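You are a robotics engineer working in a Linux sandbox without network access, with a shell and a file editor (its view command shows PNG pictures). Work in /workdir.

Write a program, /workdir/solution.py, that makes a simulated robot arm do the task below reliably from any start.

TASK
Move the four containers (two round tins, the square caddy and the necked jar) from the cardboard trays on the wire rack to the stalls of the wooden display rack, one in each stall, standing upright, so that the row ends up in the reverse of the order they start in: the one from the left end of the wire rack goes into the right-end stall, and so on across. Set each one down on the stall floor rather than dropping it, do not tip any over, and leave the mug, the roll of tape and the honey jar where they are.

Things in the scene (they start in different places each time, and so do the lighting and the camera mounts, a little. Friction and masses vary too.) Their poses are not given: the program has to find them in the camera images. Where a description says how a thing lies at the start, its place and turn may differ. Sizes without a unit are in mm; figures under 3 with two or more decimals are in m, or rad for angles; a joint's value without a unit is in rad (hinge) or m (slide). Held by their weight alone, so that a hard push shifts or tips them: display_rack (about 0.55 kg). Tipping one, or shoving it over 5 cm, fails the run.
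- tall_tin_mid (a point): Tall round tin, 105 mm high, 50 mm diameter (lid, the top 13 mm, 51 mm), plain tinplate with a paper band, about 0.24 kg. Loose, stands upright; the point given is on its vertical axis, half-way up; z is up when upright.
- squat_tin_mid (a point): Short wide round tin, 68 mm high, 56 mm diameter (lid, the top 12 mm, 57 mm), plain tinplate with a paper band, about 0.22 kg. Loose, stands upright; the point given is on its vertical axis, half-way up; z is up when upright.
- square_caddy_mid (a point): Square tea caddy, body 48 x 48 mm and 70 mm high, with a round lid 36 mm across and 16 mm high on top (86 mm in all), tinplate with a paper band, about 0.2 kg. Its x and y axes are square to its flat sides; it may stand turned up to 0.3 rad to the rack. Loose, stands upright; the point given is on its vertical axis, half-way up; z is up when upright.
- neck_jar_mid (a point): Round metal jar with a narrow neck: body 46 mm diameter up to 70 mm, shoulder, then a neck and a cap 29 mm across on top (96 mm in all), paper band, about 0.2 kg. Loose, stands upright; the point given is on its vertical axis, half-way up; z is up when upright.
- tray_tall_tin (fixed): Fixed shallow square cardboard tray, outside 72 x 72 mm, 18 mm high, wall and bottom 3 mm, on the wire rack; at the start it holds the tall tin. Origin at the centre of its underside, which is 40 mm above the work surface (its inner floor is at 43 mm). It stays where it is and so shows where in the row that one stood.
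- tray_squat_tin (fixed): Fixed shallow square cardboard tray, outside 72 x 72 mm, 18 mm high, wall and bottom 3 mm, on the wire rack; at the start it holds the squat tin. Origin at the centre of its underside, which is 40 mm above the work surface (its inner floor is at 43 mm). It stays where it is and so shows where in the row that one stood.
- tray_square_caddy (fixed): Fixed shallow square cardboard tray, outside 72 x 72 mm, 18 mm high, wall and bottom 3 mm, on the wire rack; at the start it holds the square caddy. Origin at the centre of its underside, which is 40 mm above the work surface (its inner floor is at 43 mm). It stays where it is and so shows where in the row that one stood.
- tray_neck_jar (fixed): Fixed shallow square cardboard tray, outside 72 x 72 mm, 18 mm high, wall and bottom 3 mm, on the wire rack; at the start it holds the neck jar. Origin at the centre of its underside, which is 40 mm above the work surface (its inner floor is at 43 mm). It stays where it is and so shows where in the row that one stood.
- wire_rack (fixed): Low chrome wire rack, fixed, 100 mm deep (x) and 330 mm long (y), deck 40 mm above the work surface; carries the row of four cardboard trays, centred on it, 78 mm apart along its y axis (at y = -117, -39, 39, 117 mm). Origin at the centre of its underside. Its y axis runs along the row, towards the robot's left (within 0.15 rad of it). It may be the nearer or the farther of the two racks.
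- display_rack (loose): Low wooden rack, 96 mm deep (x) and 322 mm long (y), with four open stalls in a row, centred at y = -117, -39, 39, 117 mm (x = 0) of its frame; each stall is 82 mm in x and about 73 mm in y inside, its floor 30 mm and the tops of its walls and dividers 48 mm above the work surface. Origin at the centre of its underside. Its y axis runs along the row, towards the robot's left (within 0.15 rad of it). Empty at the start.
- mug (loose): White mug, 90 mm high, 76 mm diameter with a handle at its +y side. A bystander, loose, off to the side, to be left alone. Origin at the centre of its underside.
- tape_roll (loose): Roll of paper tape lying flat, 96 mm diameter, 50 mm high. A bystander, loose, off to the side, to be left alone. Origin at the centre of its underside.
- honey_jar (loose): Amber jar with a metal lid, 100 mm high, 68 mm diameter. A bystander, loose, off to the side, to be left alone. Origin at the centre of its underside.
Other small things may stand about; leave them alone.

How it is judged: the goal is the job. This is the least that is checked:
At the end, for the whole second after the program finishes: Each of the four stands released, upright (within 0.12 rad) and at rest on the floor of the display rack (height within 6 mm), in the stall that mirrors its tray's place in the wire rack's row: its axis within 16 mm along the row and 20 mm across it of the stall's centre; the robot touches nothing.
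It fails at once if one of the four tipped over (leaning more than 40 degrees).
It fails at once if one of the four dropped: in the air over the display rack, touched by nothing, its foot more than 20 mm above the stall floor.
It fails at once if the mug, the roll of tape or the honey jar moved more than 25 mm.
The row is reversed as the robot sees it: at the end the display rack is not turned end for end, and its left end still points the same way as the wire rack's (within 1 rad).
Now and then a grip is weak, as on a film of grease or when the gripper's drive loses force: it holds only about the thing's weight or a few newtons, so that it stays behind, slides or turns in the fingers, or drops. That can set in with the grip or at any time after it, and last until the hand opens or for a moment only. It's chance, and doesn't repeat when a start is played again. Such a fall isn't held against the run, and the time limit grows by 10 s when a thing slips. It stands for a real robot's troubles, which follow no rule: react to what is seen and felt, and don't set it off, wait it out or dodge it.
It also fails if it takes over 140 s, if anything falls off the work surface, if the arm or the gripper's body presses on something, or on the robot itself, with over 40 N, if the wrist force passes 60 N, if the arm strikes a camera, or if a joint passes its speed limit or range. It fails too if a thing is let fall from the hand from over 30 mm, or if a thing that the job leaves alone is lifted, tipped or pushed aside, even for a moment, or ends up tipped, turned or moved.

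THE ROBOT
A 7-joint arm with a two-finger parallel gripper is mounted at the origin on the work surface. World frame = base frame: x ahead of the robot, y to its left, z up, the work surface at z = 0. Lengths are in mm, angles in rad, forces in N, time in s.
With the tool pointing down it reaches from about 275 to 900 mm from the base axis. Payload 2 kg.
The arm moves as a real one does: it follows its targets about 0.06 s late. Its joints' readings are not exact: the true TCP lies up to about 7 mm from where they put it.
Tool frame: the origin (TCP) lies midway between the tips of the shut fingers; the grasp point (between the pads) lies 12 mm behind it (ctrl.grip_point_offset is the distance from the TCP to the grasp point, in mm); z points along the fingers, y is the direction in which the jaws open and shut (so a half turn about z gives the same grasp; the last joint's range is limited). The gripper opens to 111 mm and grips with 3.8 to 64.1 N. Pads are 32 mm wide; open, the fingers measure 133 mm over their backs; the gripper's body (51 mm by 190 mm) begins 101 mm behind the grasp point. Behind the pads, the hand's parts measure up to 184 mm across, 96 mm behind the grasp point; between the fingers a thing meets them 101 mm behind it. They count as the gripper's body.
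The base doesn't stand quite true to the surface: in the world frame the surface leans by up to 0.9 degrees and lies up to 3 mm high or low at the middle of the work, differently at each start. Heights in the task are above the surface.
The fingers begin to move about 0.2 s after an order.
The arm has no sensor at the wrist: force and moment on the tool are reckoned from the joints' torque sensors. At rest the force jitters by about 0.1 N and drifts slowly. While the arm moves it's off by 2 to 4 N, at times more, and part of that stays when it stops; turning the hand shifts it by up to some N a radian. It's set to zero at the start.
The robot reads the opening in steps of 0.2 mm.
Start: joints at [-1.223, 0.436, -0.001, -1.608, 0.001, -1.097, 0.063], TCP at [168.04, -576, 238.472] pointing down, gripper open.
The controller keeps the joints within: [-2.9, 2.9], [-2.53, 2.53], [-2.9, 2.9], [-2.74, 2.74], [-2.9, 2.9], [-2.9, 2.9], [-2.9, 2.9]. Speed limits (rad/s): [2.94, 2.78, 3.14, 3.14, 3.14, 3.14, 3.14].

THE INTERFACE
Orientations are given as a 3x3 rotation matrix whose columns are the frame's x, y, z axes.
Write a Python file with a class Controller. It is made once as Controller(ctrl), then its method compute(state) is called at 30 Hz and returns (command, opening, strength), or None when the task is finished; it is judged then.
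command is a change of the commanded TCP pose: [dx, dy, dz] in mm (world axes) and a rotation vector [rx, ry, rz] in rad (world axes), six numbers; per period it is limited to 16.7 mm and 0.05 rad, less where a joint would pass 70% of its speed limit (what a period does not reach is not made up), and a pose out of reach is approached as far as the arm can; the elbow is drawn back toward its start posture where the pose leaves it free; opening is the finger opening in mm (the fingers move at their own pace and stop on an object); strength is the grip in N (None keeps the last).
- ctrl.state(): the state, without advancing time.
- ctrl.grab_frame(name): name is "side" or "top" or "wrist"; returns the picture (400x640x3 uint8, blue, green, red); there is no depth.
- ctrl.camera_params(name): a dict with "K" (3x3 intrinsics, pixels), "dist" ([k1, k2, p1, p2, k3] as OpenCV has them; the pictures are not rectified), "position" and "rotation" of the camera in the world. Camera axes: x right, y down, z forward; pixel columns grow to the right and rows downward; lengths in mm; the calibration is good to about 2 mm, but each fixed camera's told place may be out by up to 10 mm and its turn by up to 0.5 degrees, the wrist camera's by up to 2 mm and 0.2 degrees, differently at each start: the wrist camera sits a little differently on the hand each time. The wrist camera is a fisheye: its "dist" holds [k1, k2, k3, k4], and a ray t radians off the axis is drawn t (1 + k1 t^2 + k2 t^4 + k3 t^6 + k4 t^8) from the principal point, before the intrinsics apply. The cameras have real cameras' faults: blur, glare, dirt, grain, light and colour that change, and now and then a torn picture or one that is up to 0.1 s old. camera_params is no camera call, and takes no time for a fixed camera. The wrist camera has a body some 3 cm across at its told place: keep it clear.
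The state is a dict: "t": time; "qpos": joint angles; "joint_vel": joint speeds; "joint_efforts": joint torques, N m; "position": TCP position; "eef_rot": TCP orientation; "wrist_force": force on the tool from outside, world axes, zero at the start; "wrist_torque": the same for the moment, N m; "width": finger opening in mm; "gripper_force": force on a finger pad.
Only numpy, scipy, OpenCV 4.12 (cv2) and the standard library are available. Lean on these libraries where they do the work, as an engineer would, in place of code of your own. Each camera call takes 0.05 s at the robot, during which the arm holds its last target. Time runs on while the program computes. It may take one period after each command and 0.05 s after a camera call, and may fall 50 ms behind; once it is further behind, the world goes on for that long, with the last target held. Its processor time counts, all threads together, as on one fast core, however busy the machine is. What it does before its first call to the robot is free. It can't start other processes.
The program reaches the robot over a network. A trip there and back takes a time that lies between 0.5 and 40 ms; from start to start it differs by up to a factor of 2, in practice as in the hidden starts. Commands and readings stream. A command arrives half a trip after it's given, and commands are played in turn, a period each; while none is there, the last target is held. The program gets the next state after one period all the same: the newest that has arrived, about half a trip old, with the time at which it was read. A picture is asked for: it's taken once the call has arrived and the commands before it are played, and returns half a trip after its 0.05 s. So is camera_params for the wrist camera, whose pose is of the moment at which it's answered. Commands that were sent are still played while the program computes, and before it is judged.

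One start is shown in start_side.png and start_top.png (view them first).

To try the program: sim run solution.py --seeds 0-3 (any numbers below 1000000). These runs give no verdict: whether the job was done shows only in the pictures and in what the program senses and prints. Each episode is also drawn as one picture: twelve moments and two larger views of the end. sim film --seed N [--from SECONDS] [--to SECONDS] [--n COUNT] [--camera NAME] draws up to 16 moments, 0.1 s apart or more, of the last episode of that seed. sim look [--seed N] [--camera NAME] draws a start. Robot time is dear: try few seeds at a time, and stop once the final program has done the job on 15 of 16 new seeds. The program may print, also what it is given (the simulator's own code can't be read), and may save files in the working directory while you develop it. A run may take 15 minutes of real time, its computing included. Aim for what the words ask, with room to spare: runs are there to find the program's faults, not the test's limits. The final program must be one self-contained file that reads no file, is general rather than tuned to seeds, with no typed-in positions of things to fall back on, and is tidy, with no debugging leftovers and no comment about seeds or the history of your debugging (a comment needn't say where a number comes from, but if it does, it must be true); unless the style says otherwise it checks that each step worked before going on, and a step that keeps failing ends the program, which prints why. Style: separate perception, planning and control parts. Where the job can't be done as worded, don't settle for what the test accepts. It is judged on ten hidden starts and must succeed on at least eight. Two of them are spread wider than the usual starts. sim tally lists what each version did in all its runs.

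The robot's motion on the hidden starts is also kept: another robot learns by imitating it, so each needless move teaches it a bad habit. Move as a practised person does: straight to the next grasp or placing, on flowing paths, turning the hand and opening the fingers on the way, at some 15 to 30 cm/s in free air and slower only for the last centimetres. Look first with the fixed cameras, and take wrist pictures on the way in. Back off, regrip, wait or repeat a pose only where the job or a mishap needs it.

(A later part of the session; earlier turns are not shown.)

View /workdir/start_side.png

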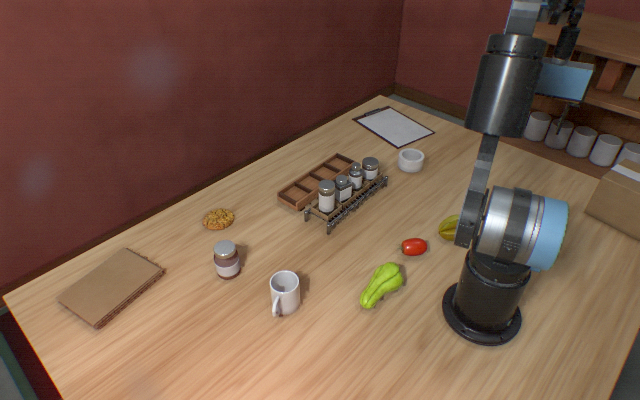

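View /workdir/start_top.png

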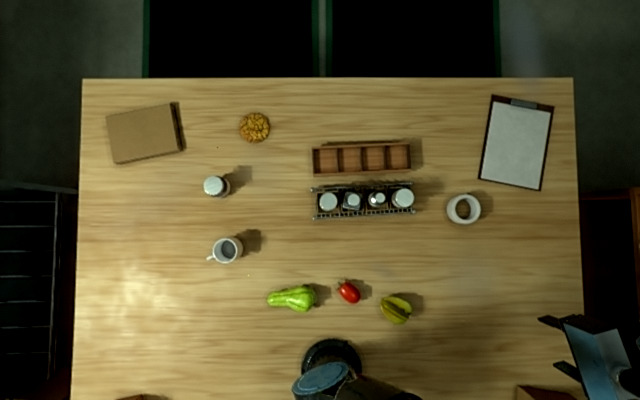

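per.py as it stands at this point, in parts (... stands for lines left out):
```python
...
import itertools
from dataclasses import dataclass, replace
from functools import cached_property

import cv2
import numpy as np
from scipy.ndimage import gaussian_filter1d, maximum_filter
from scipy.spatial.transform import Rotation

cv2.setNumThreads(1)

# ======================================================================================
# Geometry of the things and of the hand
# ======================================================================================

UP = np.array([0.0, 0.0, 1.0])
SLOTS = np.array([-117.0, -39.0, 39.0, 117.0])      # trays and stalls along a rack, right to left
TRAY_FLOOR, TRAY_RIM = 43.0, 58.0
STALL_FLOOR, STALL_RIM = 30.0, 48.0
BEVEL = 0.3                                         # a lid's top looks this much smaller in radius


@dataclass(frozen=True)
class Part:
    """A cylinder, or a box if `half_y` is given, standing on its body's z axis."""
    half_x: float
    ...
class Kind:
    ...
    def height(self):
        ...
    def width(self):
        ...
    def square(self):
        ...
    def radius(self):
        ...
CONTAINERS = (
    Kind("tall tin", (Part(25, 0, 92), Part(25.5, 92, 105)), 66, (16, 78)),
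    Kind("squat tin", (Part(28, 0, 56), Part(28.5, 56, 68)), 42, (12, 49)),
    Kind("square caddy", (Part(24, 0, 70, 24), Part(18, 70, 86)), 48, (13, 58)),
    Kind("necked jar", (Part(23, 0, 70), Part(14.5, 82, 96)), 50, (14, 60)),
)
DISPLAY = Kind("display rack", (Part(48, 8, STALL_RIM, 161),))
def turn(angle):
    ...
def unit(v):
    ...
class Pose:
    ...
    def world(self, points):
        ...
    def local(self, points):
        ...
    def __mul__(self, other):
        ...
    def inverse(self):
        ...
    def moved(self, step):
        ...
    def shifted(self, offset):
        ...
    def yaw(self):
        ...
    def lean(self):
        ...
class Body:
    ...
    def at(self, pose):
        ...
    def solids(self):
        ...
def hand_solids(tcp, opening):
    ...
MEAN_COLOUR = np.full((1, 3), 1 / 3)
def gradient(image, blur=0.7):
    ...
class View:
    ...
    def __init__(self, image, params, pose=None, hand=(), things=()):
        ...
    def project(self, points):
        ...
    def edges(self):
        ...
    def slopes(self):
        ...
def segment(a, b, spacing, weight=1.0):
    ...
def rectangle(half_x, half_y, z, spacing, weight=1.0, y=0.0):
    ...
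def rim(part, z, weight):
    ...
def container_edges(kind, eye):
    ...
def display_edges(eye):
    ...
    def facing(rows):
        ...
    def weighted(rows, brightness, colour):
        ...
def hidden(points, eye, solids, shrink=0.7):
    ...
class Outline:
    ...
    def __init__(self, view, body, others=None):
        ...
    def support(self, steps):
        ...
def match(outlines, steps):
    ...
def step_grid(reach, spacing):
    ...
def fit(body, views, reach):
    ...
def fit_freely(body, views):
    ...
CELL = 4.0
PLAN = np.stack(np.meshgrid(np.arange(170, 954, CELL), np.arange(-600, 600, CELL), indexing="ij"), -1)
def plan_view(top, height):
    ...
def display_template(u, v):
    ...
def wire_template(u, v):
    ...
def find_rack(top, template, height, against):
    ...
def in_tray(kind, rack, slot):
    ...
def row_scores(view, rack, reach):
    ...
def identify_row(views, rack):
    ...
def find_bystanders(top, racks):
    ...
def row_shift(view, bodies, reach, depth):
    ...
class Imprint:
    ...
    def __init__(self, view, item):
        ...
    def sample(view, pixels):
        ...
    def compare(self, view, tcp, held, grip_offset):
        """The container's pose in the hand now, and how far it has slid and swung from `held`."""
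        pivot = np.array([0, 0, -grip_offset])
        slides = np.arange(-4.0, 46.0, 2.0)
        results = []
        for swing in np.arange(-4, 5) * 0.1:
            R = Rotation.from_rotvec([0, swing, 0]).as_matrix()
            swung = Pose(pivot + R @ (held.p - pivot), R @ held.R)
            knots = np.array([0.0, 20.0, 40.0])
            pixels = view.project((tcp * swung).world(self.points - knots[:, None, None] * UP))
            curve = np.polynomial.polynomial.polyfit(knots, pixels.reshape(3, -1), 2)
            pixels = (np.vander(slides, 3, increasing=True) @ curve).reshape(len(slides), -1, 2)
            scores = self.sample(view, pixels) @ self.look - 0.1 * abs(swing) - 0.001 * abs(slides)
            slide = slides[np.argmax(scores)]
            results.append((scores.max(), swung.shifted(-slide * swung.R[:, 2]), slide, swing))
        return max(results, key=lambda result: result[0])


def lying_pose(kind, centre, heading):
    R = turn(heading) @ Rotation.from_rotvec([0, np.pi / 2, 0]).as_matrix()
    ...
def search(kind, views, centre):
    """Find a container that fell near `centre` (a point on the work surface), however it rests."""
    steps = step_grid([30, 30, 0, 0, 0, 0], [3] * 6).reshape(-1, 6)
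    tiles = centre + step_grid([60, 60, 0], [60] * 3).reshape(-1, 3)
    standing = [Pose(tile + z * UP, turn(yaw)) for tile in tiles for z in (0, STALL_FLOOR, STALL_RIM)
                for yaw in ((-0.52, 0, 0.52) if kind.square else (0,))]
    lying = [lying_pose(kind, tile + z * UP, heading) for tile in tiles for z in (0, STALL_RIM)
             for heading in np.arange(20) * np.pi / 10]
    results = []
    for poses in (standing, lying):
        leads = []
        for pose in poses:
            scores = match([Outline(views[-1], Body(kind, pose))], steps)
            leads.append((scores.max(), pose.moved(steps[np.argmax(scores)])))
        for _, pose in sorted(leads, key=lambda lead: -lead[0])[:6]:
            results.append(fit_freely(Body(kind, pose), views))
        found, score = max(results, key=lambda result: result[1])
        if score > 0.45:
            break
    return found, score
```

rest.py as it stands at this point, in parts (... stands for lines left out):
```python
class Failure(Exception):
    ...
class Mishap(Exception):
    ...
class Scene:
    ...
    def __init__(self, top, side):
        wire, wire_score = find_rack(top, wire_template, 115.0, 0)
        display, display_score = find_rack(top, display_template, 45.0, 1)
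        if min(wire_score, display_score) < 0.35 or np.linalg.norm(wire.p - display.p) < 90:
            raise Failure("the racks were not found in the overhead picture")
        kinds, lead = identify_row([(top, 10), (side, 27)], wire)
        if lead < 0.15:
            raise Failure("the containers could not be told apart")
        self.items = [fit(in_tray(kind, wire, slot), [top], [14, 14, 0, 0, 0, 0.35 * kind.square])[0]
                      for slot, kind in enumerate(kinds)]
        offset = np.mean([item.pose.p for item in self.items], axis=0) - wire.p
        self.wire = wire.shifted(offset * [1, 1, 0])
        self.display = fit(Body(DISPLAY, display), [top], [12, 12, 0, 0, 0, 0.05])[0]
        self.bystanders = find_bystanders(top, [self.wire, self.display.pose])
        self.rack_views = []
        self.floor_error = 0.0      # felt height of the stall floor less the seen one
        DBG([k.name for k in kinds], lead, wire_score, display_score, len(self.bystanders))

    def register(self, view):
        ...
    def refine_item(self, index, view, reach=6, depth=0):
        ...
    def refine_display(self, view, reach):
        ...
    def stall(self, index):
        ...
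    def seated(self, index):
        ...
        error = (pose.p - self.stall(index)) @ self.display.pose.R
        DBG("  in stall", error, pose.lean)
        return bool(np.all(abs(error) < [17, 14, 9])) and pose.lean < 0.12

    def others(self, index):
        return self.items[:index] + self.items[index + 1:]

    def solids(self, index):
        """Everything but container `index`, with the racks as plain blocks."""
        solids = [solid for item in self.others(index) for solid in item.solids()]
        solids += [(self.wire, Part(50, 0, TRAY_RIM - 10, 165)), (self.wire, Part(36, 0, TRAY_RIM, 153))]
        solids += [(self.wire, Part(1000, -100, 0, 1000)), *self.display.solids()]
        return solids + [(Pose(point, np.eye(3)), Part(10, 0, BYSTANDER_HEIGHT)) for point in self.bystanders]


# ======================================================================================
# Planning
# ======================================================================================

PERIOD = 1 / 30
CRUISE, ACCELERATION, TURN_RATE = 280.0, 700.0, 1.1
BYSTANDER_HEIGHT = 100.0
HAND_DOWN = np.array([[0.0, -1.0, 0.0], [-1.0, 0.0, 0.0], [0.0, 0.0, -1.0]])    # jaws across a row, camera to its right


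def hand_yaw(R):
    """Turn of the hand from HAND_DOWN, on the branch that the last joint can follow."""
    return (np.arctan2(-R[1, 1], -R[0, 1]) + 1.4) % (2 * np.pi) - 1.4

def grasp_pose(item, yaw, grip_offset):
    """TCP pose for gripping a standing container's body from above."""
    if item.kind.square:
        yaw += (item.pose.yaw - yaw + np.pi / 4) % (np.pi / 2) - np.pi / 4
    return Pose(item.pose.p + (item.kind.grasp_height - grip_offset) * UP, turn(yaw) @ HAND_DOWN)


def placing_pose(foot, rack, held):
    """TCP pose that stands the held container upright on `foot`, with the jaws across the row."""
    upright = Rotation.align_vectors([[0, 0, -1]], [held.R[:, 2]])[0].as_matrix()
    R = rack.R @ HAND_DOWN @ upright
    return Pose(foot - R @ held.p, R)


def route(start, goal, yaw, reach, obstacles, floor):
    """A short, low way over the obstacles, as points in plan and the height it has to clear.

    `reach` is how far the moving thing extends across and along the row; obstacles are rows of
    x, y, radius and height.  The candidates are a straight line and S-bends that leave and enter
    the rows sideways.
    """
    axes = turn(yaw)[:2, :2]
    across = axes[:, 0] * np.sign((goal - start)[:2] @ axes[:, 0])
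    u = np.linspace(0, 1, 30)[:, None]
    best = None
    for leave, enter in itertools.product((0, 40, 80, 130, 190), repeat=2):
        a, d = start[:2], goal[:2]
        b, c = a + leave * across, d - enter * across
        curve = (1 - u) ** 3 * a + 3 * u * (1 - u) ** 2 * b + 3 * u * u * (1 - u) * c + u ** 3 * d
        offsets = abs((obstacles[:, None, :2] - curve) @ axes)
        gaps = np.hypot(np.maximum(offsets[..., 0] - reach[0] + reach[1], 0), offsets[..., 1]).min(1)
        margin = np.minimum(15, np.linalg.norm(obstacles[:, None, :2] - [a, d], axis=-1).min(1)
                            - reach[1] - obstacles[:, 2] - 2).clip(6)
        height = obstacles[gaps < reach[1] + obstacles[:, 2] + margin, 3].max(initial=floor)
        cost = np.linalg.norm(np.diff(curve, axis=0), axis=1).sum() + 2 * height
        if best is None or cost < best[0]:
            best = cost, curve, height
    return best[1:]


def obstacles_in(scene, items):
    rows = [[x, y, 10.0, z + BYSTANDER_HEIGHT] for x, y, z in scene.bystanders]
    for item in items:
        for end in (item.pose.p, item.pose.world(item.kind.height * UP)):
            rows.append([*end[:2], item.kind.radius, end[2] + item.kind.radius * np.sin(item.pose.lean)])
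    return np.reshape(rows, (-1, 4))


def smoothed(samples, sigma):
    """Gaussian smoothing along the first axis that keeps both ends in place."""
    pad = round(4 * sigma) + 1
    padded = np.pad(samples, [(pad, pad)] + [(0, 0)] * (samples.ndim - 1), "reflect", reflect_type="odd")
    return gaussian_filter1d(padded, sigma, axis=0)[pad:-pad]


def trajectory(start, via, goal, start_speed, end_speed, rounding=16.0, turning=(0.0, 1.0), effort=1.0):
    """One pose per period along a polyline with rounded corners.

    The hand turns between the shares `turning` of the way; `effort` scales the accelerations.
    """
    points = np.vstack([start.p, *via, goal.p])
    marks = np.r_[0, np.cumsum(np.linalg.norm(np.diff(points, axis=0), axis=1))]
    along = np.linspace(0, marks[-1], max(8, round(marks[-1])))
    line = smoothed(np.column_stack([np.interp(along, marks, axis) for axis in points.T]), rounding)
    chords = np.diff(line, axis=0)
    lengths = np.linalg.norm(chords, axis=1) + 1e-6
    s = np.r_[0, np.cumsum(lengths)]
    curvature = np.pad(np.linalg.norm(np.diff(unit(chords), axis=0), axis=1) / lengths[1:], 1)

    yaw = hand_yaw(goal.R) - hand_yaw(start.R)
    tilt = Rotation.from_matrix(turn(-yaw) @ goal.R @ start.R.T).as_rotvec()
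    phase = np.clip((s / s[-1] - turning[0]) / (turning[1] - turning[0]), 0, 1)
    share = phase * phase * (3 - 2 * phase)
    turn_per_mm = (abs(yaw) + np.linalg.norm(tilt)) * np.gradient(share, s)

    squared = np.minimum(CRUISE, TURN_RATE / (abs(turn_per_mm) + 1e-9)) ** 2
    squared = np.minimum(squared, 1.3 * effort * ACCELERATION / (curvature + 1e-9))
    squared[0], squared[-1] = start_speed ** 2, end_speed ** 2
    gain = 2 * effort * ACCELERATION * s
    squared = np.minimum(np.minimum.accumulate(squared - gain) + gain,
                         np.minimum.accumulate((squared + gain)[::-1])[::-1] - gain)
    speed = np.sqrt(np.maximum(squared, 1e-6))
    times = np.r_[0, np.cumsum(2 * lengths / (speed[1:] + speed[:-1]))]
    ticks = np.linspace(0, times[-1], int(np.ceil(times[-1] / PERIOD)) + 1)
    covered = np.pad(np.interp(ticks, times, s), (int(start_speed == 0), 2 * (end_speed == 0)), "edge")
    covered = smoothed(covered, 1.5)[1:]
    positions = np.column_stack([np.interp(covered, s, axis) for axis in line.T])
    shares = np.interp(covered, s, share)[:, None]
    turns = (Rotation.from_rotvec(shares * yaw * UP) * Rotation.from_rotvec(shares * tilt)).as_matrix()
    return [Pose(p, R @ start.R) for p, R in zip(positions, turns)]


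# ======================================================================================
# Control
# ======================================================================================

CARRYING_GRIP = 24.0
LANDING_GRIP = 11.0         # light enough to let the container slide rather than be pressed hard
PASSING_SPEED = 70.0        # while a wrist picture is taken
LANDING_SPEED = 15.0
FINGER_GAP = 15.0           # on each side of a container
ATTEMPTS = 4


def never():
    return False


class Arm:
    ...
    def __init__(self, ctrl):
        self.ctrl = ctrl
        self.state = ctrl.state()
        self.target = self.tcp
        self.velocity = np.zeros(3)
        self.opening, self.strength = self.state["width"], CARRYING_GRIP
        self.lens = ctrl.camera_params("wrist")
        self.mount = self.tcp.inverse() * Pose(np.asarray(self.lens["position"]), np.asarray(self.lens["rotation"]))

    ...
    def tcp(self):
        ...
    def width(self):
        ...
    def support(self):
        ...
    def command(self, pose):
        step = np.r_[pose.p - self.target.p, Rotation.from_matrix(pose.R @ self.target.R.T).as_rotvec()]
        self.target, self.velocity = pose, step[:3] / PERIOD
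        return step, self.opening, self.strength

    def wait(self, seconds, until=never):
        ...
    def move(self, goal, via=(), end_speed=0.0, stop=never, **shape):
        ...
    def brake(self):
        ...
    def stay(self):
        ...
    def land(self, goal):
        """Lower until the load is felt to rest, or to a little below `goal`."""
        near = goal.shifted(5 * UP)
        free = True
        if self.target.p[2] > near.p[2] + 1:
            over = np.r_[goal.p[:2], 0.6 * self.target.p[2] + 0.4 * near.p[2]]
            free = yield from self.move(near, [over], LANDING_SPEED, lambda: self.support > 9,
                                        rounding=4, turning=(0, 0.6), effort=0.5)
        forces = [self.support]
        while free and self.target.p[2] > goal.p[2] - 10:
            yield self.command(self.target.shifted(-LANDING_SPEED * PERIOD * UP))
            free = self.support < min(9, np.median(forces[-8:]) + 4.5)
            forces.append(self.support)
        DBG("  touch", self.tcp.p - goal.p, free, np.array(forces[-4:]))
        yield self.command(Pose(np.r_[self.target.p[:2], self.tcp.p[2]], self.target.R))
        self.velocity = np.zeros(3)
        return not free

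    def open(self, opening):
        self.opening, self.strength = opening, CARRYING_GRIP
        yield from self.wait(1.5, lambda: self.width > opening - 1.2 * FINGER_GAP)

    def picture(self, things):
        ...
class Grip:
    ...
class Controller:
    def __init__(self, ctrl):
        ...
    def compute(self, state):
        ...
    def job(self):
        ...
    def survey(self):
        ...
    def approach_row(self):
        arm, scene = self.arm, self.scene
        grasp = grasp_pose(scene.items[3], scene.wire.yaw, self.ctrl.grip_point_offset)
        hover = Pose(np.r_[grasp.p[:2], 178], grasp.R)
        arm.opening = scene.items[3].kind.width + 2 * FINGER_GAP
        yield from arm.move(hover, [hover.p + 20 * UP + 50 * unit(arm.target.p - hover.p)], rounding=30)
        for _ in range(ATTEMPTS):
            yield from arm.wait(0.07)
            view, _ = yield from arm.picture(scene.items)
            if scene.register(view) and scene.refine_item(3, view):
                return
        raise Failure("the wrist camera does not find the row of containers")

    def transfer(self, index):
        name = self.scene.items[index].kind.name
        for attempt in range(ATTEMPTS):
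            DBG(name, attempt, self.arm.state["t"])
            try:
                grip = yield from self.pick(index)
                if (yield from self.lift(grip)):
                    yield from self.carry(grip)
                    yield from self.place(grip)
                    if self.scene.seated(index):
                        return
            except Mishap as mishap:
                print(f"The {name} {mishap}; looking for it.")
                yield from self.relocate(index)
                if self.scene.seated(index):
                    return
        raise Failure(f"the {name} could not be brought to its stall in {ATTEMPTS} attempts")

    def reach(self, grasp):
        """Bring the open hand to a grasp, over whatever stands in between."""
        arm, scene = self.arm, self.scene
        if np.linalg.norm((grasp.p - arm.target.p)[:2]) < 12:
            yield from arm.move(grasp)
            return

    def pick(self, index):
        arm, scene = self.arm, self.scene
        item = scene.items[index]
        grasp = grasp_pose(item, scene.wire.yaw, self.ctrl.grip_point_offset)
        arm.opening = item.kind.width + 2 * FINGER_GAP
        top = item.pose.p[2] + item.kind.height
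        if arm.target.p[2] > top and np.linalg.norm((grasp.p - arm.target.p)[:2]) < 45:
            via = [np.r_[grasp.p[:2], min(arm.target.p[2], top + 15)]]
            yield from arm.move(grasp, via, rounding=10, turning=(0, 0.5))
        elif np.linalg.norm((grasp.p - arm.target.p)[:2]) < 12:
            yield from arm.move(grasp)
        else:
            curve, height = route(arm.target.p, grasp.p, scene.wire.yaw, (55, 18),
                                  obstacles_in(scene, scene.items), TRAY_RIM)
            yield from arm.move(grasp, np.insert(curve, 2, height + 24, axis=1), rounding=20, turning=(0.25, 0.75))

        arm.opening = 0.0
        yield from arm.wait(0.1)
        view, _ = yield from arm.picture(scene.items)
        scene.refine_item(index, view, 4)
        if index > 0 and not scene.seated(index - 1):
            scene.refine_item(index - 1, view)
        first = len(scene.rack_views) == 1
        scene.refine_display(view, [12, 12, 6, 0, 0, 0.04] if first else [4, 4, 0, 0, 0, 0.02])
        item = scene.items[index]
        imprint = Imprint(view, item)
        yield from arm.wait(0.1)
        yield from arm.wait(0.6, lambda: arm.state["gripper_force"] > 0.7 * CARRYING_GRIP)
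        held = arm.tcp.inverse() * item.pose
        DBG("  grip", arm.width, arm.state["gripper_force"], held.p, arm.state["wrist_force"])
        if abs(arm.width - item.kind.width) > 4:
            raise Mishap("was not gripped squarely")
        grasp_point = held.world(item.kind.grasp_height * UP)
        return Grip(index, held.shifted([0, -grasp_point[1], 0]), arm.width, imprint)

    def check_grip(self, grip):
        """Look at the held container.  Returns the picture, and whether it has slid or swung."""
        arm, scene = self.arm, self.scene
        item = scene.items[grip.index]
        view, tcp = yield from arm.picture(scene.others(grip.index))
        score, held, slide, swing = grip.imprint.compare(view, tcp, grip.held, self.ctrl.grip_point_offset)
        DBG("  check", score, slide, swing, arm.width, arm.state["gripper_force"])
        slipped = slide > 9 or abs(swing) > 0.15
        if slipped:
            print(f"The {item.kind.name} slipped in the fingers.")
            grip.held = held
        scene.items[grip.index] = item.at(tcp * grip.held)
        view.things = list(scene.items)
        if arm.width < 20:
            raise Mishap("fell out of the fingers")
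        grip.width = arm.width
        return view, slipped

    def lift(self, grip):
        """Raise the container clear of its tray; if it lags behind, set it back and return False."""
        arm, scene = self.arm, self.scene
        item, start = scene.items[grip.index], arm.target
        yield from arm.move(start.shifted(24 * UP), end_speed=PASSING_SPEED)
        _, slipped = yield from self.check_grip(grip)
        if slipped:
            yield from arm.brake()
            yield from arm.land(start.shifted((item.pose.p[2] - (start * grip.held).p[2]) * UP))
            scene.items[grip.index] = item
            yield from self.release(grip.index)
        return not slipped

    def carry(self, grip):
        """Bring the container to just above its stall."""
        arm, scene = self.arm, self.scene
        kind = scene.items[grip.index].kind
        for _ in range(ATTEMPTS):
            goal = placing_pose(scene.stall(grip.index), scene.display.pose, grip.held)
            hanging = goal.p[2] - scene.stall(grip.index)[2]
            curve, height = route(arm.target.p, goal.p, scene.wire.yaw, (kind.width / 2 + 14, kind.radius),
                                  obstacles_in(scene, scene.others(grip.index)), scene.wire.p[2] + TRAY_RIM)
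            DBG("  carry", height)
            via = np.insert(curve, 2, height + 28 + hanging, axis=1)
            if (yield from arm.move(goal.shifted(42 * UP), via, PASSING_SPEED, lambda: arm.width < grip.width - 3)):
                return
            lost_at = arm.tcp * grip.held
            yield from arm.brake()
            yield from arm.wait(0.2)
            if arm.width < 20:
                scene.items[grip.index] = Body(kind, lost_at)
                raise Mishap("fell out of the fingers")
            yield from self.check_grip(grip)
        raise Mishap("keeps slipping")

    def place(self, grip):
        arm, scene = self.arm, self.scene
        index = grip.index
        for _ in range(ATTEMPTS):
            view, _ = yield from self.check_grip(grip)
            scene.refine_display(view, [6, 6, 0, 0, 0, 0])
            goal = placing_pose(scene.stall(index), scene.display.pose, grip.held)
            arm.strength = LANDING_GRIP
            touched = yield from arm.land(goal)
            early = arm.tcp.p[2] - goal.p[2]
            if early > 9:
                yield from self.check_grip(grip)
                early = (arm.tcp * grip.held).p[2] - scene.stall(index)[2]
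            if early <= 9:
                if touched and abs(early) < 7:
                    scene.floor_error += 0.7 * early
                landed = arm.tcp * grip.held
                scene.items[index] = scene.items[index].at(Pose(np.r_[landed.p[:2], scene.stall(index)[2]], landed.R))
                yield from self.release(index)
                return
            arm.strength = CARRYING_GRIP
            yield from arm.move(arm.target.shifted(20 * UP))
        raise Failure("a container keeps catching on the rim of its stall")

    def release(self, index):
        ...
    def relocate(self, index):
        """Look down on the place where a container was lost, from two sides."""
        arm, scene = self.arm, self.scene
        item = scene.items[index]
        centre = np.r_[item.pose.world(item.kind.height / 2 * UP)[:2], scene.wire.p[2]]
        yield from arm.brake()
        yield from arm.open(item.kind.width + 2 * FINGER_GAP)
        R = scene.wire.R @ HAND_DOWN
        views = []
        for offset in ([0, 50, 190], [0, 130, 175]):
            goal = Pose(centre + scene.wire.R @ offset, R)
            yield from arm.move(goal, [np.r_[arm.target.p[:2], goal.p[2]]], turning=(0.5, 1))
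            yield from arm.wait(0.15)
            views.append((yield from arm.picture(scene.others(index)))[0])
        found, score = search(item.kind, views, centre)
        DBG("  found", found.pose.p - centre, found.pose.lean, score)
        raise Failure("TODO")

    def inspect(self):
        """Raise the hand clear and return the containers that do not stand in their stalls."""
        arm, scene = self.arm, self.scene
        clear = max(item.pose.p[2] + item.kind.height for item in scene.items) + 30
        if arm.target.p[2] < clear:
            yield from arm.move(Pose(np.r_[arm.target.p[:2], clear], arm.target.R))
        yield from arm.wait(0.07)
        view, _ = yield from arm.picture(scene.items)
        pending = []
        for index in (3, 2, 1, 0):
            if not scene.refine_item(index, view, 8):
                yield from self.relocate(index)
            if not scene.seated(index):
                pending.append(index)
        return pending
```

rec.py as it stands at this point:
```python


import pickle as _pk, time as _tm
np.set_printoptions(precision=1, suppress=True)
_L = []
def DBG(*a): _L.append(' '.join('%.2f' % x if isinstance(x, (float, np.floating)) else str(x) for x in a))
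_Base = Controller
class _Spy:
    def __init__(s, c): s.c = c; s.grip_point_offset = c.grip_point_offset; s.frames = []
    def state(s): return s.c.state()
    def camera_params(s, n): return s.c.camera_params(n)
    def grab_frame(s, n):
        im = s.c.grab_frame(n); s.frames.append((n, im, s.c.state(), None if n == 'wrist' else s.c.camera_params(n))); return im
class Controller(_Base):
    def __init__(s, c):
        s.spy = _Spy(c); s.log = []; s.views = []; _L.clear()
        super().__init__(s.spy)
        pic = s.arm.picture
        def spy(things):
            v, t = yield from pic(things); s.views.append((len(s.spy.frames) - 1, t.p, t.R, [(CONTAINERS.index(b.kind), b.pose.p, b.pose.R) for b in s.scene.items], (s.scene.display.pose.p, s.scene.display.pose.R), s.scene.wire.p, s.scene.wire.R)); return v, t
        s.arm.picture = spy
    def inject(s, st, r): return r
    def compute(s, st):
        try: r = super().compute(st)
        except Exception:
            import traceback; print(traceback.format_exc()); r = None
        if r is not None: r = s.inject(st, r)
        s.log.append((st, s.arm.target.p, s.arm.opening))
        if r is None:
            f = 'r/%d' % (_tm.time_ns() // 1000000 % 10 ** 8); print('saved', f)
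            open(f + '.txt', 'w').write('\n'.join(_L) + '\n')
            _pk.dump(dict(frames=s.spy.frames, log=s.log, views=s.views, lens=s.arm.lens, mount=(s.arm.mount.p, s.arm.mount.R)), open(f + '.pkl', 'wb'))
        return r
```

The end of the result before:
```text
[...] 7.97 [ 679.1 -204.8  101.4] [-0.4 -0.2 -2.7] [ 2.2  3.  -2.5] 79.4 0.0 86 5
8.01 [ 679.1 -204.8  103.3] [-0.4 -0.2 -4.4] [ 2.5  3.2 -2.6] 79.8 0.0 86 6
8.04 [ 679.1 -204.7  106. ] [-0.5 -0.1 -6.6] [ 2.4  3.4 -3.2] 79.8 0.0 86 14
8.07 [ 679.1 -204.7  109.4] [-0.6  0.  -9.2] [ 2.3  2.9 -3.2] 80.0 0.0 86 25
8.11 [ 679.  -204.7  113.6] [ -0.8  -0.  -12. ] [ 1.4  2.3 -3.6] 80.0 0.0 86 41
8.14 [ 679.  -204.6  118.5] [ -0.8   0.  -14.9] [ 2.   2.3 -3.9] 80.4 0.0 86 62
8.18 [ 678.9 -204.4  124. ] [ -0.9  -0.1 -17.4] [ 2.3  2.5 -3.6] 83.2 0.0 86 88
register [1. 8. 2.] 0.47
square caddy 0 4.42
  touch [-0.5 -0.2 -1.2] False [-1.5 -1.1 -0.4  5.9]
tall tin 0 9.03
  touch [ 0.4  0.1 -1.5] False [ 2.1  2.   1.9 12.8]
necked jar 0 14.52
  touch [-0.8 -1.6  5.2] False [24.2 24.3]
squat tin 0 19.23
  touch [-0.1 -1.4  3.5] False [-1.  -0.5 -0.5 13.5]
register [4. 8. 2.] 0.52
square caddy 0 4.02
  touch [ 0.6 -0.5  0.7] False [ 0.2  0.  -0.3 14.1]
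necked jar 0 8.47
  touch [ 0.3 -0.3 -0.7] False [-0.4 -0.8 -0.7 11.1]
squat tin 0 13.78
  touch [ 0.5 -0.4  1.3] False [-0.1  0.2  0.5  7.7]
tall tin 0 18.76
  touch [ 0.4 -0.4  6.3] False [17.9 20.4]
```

```bash
cd /workdir; python3 - <<'E'
s=open('per.py').read()
s=s.replace("slides = np.arange(-4.0, 46.0, 2.0)","slides = np.arange(-8.0, 46.0, 2.0)")
s=s.replace('''        if score > 0.45:
            break
    return found, score''','''        if score > 0.45:
            break
    if found.pose.lean < 0.17:      # nothing holds it at so slight a lean
        top = found.pose.world(kind.height * UP)
        upright = Pose(top - kind.height * UP, turn(found.pose.yaw))
        return fit(Body(kind, upright), views, [4, 4, 3, 0, 0, 0.2 * kind.square])
    return found, score''')
open('per.py','w').write(s)
s=open('rest.py').read()
def cut(a,b,new):
    global s
    i=s.index(a); j=s.index(b,i); s=s[:i]+new+s[j:]
def rep(a,b):
    global s
    assert a in s,a; s=s.replace(a,b)
cut('    def solids(self, index)','# =====','''    def clearance(self, index, points):
        """Least distance from the points to anything but container `index`; the racks count as blocks."""
        solids = [solid for item in self.others(index) for solid in item.solids()] + self.display.solids()
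        solids += [(self.wire, part) for part in (Part(52, 0, 50, 167), Part(36, 0, TRAY_RIM, 153))]
        gaps = [points[:, 2].min() - self.wire.p[2]]
        for pose, part in solids:
            x, y, z = pose.local(points).T
            sideways = np.hypot(x, y) - part.half_x if part.half_y is None else \\
                np.maximum(abs(x) - part.half_x, abs(y) - part.half_y)
            gaps.append(np.max([sideways, z - part.top, part.bottom - z], axis=0).min())
        low = points[points[:, 2] < BYSTANDER_HEIGHT + 10]
        return min(*gaps, cdist(low[:, :2], self.bystanders[:, :2]).min(initial=np.inf) - 12)


''')
rep("BYSTANDER_HEIGHT = 100.0\n","FINGER_GAP = 15.0           # on each side of a container\n")
rep("LANDING_SPEED = 15.0\nFINGER_GAP = 15.0           # on each side of a container\n","LANDING_SPEED = 15.0\n")
rep("        self.floor_error = 0.0 ","        self.strays = set()         # containers that have been found again after a fall\n        self.floor_error = 0.0 ")
cut('def placing_pose','def route','''def placing_pose(foot, rack, held):
    """TCP pose that stands the held container upright on `foot`, with the jaws across the row.

    A hand that has to lean far leans to the left, over the stalls that are filled later.
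    """
    upright = Rotation.align_vectors([[0, 0, -1]], [held.R[:, 2]])[0].as_matrix()
    R = HAND_DOWN @ upright
    R = rack.R @ turn(np.pi * (R[1, 2] > 0.55)) @ R
    return Pose(foot - R @ held.p, R)


def hand_points(opening, camera):
    """Points on the fingers, the gripper's body and the wrist camera, in the tool frame."""
    sides = np.outer([-1, 1], [opening / 2, opening / 2 + 11]).ravel()
    fingers = itertools.product((-16, 0, 16), sides, (0, -15, -30, -55, -80))
    body = itertools.product((-26, 26), np.linspace(-95, 95, 9), (-112, -145, -180))
    return np.vstack([list(fingers), list(body), camera + step_grid([18] * 3, [18] * 3).reshape(-1, 3)])


def plan_regrasp(scene, index, grip_offset, camera):
    """The clearest grasp and opening for a fallen container.

    One that stands or leans is gripped along its axis.  One that lies is gripped at a slant,
    so that the hand, leaning the other way, can stand it up in its stall.
    """
    item = scene.items[index]
    kind, axis = item.kind, item.pose.R[:, 2]
    if item.pose.lean < 0.7:
        spins = np.arange(0, 2 * np.pi, np.pi / (2 if kind.square else 12))
        rotations = [item.pose.R @ turn(spin) @ HAND_DOWN for spin in spins]
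    else:
        faces = item.pose.R[:, :2]
        jaws = faces[:, np.argmin(abs(faces[2]))] if kind.square else unit(np.cross(UP, axis))
        above = np.cross(axis, jaws) * np.sign(np.cross(axis, jaws)[2])
        fingers = [-axis * np.cos(slant) - above * np.sin(slant) for slant in np.radians([40, 50, 60, 70])]
        rotations = [np.c_[np.cross(y, z), y, z] for y in (jaws, -jaws) for z in fingers]
    options = []
    for R, higher, gap in itertools.product(rotations, (0, 8, 16), (FINGER_GAP, 8)):
        if not -1.0 < hand_yaw(R) < 3.9:
            continue
        grasp = Pose(item.pose.world((kind.grasp_height + higher) * UP) + (grip_offset - 4) * R[:, 2], R)
        placing = placing_pose(scene.stall(index), scene.display.pose, grasp.inverse() * item.pose)
        hand = hand_points(kind.width + 2 * gap, camera)
        swept = np.vstack([grasp.world(hand - back * UP) for back in (0, 30, 60)])
        room = min(scene.clearance(index, swept), scene.clearance(index, placing.world(hand)) + 3)
        effort = abs(hand_yaw(R)) + hand_yaw(placing.R) / 3 + 0.15 * (higher - gap) + 3 * placing.R[2, 2]
        options.append((min(room, 8) - 0.5 * effort, room, grasp, kind.width + 2 * gap))
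    _, room, grasp, opening = max(options, key=lambda option: option[0])
    DBG("  regrasp", room, hand_yaw(grasp.R), grasp.R[2, 2], opening)
    if room < -1:
        raise Failure(f"there is no room for the fingers around the fallen {kind.name}")
    return grasp, opening


def square_on(pose):
    """Whether the hand points down with its jaws roughly across the rows."""
    return pose.R[2, 2] < -0.98 and abs(hand_yaw(pose.R)) < 0.7


def reaching_path(scene, start, grasp):
    """Corner points for the open hand: out along the fingers, over everything, in along the fingers."""
    if square_on(start) and square_on(grasp):
        out, into, reach = start.p, grasp.p, (55, 18)
    else:
        out, into, reach = start.world(-65 * UP), grasp.world(-65 * UP), (110, 110)
    curve, height = route(out, into, scene.wire.yaw, reach, obstacles_in(scene, scene.items), TRAY_RIM)
    return np.vstack([out, np.insert(curve, 2, max(height + 24, into[2]), axis=1), into])


def carrying_path(scene, index, start, goal, held):
    """Corner points that take a held container low over the racks and around the others."""
    kind = scene.items[index].kind
    reach, drop = (kind.width / 2 + 14, kind.radius), goal.p[2] - scene.stall(index)[2]
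    if not (square_on(start) and square_on(goal)):
        reach, drop = (110, 110), np.linalg.norm(held.p) + kind.radius
    curve, height = route(start.p, goal.p, scene.wire.yaw, reach, obstacles_in(scene, scene.others(index)),
                          scene.wire.p[2] + TRAY_RIM)
    DBG("  carry", height)
    return np.insert(curve, 2, height + 28 + drop, axis=1)


''')
cut("CARRYING_GRIP = 24","PASSING_SPEED",'GRIP_FORCE = 16.0           # several times the weight, yet a container that is pressed down slides\n')
rep("self.opening, self.strength = self.state[\"width\"], CARRYING_GRIP","self.opening = self.width")
rep("self.opening, self.strength = opening, CARRYING_GRIP","self.opening = opening")
rep("self.opening, self.strength","self.opening, GRIP_FORCE")
rep("            arm.strength = LANDING_GRIP\n","");rep("            arm.strength = CARRYING_GRIP\n","");rep("CARRYING_GRIP","GRIP_FORCE")
cut("    def stay","    def land","")
rep("effort=0.5","effort=0.35")
cut("    def reach(self","        arm.opening = 0.0",'''    def reach(self, index):
        """Bring the open hand around a container."""
        arm, scene = self.arm, self.scene
        item = scene.items[index]
        if index in scene.strays:
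            grasp, arm.opening = plan_regrasp(scene, index, self.ctrl.grip_point_offset, arm.mount.p)
        else:
            grasp = grasp_pose(item, scene.wire.yaw, self.ctrl.grip_point_offset)
            arm.opening = item.kind.width + 2 * FINGER_GAP
        top = item.pose.p[2] + item.kind.height
        aside = np.linalg.norm((grasp.p - arm.target.p)[:2]) if square_on(arm.target) and square_on(grasp) else np.inf
        if aside < 45 and arm.target.p[2] > top + 10:
            via, shape = [np.r_[grasp.p[:2], top + 10]], dict(rounding=10, turning=(0, 0.5))
        elif aside < 12:
            via, shape = [], {}
        else:
            via, shape = reaching_path(scene, arm.target, grasp), dict(rounding=20)
        if not (yield from arm.move(grasp, via, stop=lambda: arm.support > 12, **shape)):
            yield from arm.move(Pose(arm.tcp.world(-20 * UP), arm.target.R))
            raise Mishap("is not where the fingers expected it")

    def pick(self, index):
        """Close the fingers; meanwhile look at this container, at the next one and at the display rack."""
        arm, scene = self.arm, self.scene
''')
rep("                grip = yield from self.pick(index)","                yield from self.reach(index)\n                grip = yield from self.pick(index)")
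rep("        if index > 0 and not scene.seated(index - 1):","        if index > 0:")
rep("        if slipped:\n            print(f\"The {item.kind.name} slipped in the fingers.\")\n            grip.held = held\n","        if slipped:\n            print(f\"The {item.kind.name} slipped in the fingers.\")\n        if slipped or slide > 3:\n            grip.held = held\n")
rep("goal.p[2] - 10:","goal.p[2] - 12:")
cut("            hanging = goal","            if (yield from arm.move(goal.shifted(42","            via = carrying_path(scene, grip.index, arm.target, goal, grip.held)\n")
# turning only along the level stretch
rep('''def trajectory(start, via, goal, start_speed, end_speed, rounding=16.0, turning=(0.0, 1.0), effort=1.0):''','''def trajectory(start, via, goal, start_speed, end_speed, rounding=16.0, turning=None, effort=1.0):''')
rep("The hand turns between the shares `turning` of the way; `effort` scales the accelerations.","The hand turns between the shares `turning` of the way, or else along the polyline's highest\n    stretch; `effort` scales the accelerations.")
rep('''    phase = np.clip(''','''    if turning is None:
        high = marks[points[:, 2] > points[:, 2].max() - 1]
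        turning = np.clip([high[0] - 12, high[-1] + 12], 0, marks[-1]) / marks[-1] if len(via) else (0, 1)
    phase = np.clip(''')
rep("unit(arm.target.p - hover.p)], rounding=30)","unit(arm.target.p - hover.p)],\n                            rounding=30, turning=(0, 1))")
cut("        R = scene.wire.R @ HAND_DOWN\n        views","    def inspect",'''        views = []
        for offset in ([0, 40, 190], [0, 130, 180]):
            goal = Pose(centre + scene.wire.R @ offset, scene.wire.R @ HAND_DOWN)
            out = arm.target.world(-65 * UP * (not views))
            yield from arm.move(goal, [out, np.r_[out[:2], max(out[2], goal.p[2])]], turning=(0.5, 1))
            yield from arm.wait(0.15)
            view, _ = yield from arm.picture(scene.others(index))
            views.append(view)
        found, score = search(item.kind, views, centre)
        DBG("  found", found.pose.p - centre, found.pose.lean, score)
        if score < 0.3:
            raise Failure(f"the {item.kind.name} was not found again")
        scene.items[index] = found
        scene.strays.add(index)
        scene.rack_views = views[:1]
        for view in views:
            view.things = list(scene.items)
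        scene.refine_display(views[1], [10, 10, 0, 0, 0, 0.06])

''')
open('rest.py','w').write(s)
s=open('per.py').read()
s=s.replace("from scipy.spatial.transform","from scipy.spatial.distance import cdist\nfrom scipy.spatial.transform").replace("BEVEL = 0.3 ","BYSTANDER_HEIGHT = 100.0\nBEVEL = 0.3 ")
open('per.py','w').write(s)
E
cat > inj.py <<'E'

_Rec = Controller
class Controller(_Rec):
    """Test only: lets go of the first container part-way through its carry, and stops once it is dealt with."""
    def __init__(s, c):
        super().__init__(c); s.t0 = None; s.rng = np.random.default_rng(_tm.time_ns() % 1000); s.when = s.rng.uniform(*WHEN); s.said = False
    def inject(s, st, r):
        if s.t0 is None and st['gripper_force'] > 10: s.t0 = st['t']; s.w = st['width']
        if s.t0 and s.when < st['t'] - s.t0 < s.when + HOLD and r[1] == 0:
            if not s.said: print('inject', round(s.when, 2), st['t']); s.said = True
            return r[0], s.w + 1.0, r[2]
        return r
    def job(s):
        s.survey(); yield from s.approach_row(); yield from s.transfer(3)
        yield from s.arm.move(Pose(s.arm.target.world(-70 * UP), s.arm.target.R)); print('ok')
E
mv r/* old/; (cat per.py rest.py rec.py inj.py; echo "WHEN=(.4,1.4);HOLD=.3") > devi.py; sim run devi.py --seeds 11-16 | grep -v -e printed; tail -n 22 r/*.txt
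```

```text
seed 11: ran (10.08 s, 0.25 s of it while the program computed)
  peaks (forces smoothed over 0.04 s; joint_speed as a share of its limit): {'wrist_N': 9.16, 'joint_speed': 0.42}
    inject 1.22 6.4083
    The squat tin slipped in the fingers.
    ok
    saved r/15272312
seed 12: ran (12.57 s, 1.32 s of it while the program computed)
  peaks (forces smoothed over 0.04 s; joint_speed as a share of its limit): {'wrist_N': 3.72, 'joint_speed': 0.25}
    inject 0.99 6.4667
    The necked jar fell out of the fingers; looking for it.
    Stopped: there is no room for the fingers around the fallen necked jar.
    saved r/15272485
seed 13: ran (13.59 s, 1.44 s of it while the program computed)
  peaks (forces smoothed over 0.04 s; joint_speed as a share of its limit): {'wrist_N': 3.18, 'joint_speed': 0.27}
    inject 1.39 7.2583
    The necked jar fell out of the fingers; looking for it.
    Stopped: there is no room for the fingers around the fallen necked jar.
    saved r/15273411
seed 14: ran (17.21 s, 0.63 s of it while the program computed)
  peaks (forces smoothed over 0.04 s; joint_speed as a share of its limit): {'wrist_N': 18.1, 'joint_speed': 0.25}
    inject 1.01 6.475
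    The necked jar fell out of the fingers; looking for it.
    ok
    saved r/15281235
seed 15: ran (11.3 s, 0.29 s of it while the program computed)
  peaks (forces smoothed over 0.04 s; joint_speed as a share of its limit): {'wrist_N': 7.01, 'joint_speed': 0.3}
    inject 1.32 6.3167
    The squat tin slipped in the fingers.
    ok
    saved r/15294235
seed 16: ran (9.54 s, 0.25 s of it while the program computed)
  peaks (forces smoothed over 0.04 s; joint_speed as a share of its limit): {'wrist_N': 10.57, 'joint_speed': 0.26}
    inject 1.0 5.725
    The tall tin slipped in the fingers.
    ok
    saved r/15295075
seed 11 drawn, picture: /workdir/pics/film_55_11.png
seed 12 drawn, picture: /workdir/pics/film_55_12.png
seed 13 drawn, picture: /workdir/pics/film_55_13.png
seed 14 drawn, picture: /workdir/pics/film_55_14.png
seed 15 drawn, picture: /workdir/pics/film_55_15.png
seed 16 drawn, picture: /workdir/pics/film_55_16.png
6 run
==> r/15272312.txt <==
['necked jar', 'tall tin', 'square caddy', 'squat tin'] 0.45 0.46 0.68 676
register [11.  7. -2.] 0.51
  item squat tin [-0.5  0.7  0. ] 0.00 0.55
squat tin 0 3.86
  item squat tin [-0.5 -0.4  0. ] 0.00 0.56
  item square caddy [0.2 0.  0. ] -0.01 0.43
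  rack [ 1.7  0.2 -2.3] 0.01 0.60
  grip 55.86 15.99 [ 0.1  0.9 32. ] [-0.6 -0.5 -2.1]
  check 0.80 2.00 0.00 55.86 15.99
  carry 56.00
  check 0.74 16.00 0.20 56.49 16.12
  rack [0. 0. 0.] 0.00 0.57
  touch [0.4 5.6 2.9] False [-2.5 -0.9 -1.5  4.6]
  item squat tin [-1.7 -4.5  0. ] 0.00 0.57
  in stall [-1.4  0.6  0. ] 0.00

==> r/15272485.txt <==
['tall tin', 'squat tin', 'square caddy', 'necked jar'] 0.63 0.59 0.81 164
register [1. 0. 4.] 0.50
  item necked jar [-1.1  0.4  0. ] 0.00 0.50
necked jar 0 4.25
  item necked jar [0. 0. 0.] 0.00 0.46
  item square caddy [1.1 0.7 0. ] -0.05 0.48
  rack [-2.2 -9.5 -4.8] 0.00 0.53
  grip 45.57 19.23 [-0.1 -0.2 39.2] [-1.3  0.4 -0.5]
  check 0.90 0.00 0.00 45.57 15.99
  carry 62.00
  found [56.2 42.9 22.2] 1.50 0.40
  rack [ 0. -3.  0.] 0.02 0.36
  in stall [53.9 57.3 -2.9] 1.50
necked jar 1 10.22
  regrasp -17.26 1.47 -0.69 76.00

==> r/15273411.txt <==
['tall tin', 'squat tin', 'square caddy', 'necked jar'] 0.56 0.68 0.80 172
register [-10.  -2.  -2.] 0.50
  item necked jar [-1.3  1.3  0. ] 0.00 0.52
necked jar 0 4.60
  item necked jar [0.5 0.5 0. ] 0.00 0.46
  item square caddy [0.4 0.3 0. ] 0.00 0.51
  rack [0.  1.7 1. ] 0.01 0.60
  grip 45.36 15.99 [-0.9 -0.4 39.2] [ 1.4  1.9 -0.5]
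  check 0.81 2.00 0.00 45.36 15.99
  carry 56.00
  found [  2.  -29.1  37. ] 1.56 0.38
  rack [2.  0.8 0. ] 0.00 0.42
  in stall [27.3 18.7  6. ] 1.56
necked jar 1 11.12
  regrasp -17.42 -0.14 -0.77 76.00

==> r/15281235.txt <==
  item necked jar [-0.3  0.5  0. ] 0.00 0.50
  item squat tin [0.  0.3 0. ] 0.00 0.65
  rack [-2.3 -3.  -3.4] -0.00 0.62
  grip 45.57 16.00 [-0.4  0.2 39. ] [-1.1 -0.1 -2. ]
  check 0.81 2.00 0.00 45.57 15.99
  carry 58.00
  found [35.1 69.2 -0.3] 0.00 0.49
  rack [-1.5  0.7  0. ] 0.02 0.38
  in stall [ 70.9 126.3 -26.9] 0.00
necked jar 1 10.31
  regrasp 8.16 0.05 -1.00 76.00
  item necked jar [-1.   0.5  0. ] 0.00 0.54
  item squat tin [0. 0. 0.] 0.00 0.00
  rack [-2.7  0.   0. ] -0.01 0.40
  grip 45.15 17.32 [-0.4  1.  59.1] [-7.8  0.1  0.4]
  check 0.84 2.00 0.00 45.15 16.00
  carry 58.00
  check 0.81 0.00 0.00 45.15 16.00
  rack [-0.7 -0.3  0. ] 0.00 0.39
  touch [ 0.1 -0.   3.5] False [-2.5 -1.8 -1.3 12.8]
  item necked jar [-0.3  0.4  0. ] 0.00 0.52
  in stall [-0.3  0.4  0. ] 0.00

==> r/15294235.txt <==
['square caddy', 'tall tin', 'necked jar', 'squat tin'] 0.57 0.60 0.68 86
register [ 3.  0. -2.] 0.47
  item squat tin [0.5 0.4 0. ] 0.00 0.68
squat tin 0 3.68
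  item squat tin [-1.   0.3  0. ] 0.00 0.59
  item necked jar [-3.5  2.4  0. ] 0.00 0.50
  rack [ 5.8 -3.8 -5.7] -0.00 0.55
  grip 55.86 16.00 [-0.4  1.3 31.4] [ 1.5  1.3 -0.9]
  check 0.60 2.00 0.00 55.86 16.00
  carry 56.00
  check 0.61 20.00 0.00 56.49 15.77
  rack [0. 0. 0.] 0.00 0.54
  touch [  0.1  -0.5 -11. ] True [0.2 0.6 0.8 0.7]
  item squat tin [1.2 0.5 0. ] 0.00 0.62
  in stall [1.3 0.  0. ] 0.00

==> r/15295075.txt <==
['square caddy', 'necked jar', 'squat tin', 'tall tin'] 0.55 0.58 0.78 79
register [ 9. 14.  2.] 0.49
  item tall tin [-1.5  0.   0. ] 0.00 0.52
tall tin 0 3.51
  item tall tin [ 0.2 -0.4  0. ] 0.00 0.42
  item squat tin [-1.3 -0.2  0. ] 0.00 0.70
  rack [-0.8 -3.7  0.4] 0.01 0.53
  grip 49.98 15.99 [ 0.5 -0.1 55. ] [-0.8 -1.9 -4. ]
  check 0.70 0.00 0.00 49.98 15.99
  carry 60.00
  check 0.60 20.00 0.00 51.03 15.60
  rack [0. 0. 0.] 0.00 0.52
  touch [ 0.3 -0.2  1.7] False [-0.2 -0.6 -0.7  5.2]
  item tall tin [-3.1 -0.4  0. ] 0.00 0.55
  in stall [-2.9 -0.5  0. ] 0.00
```

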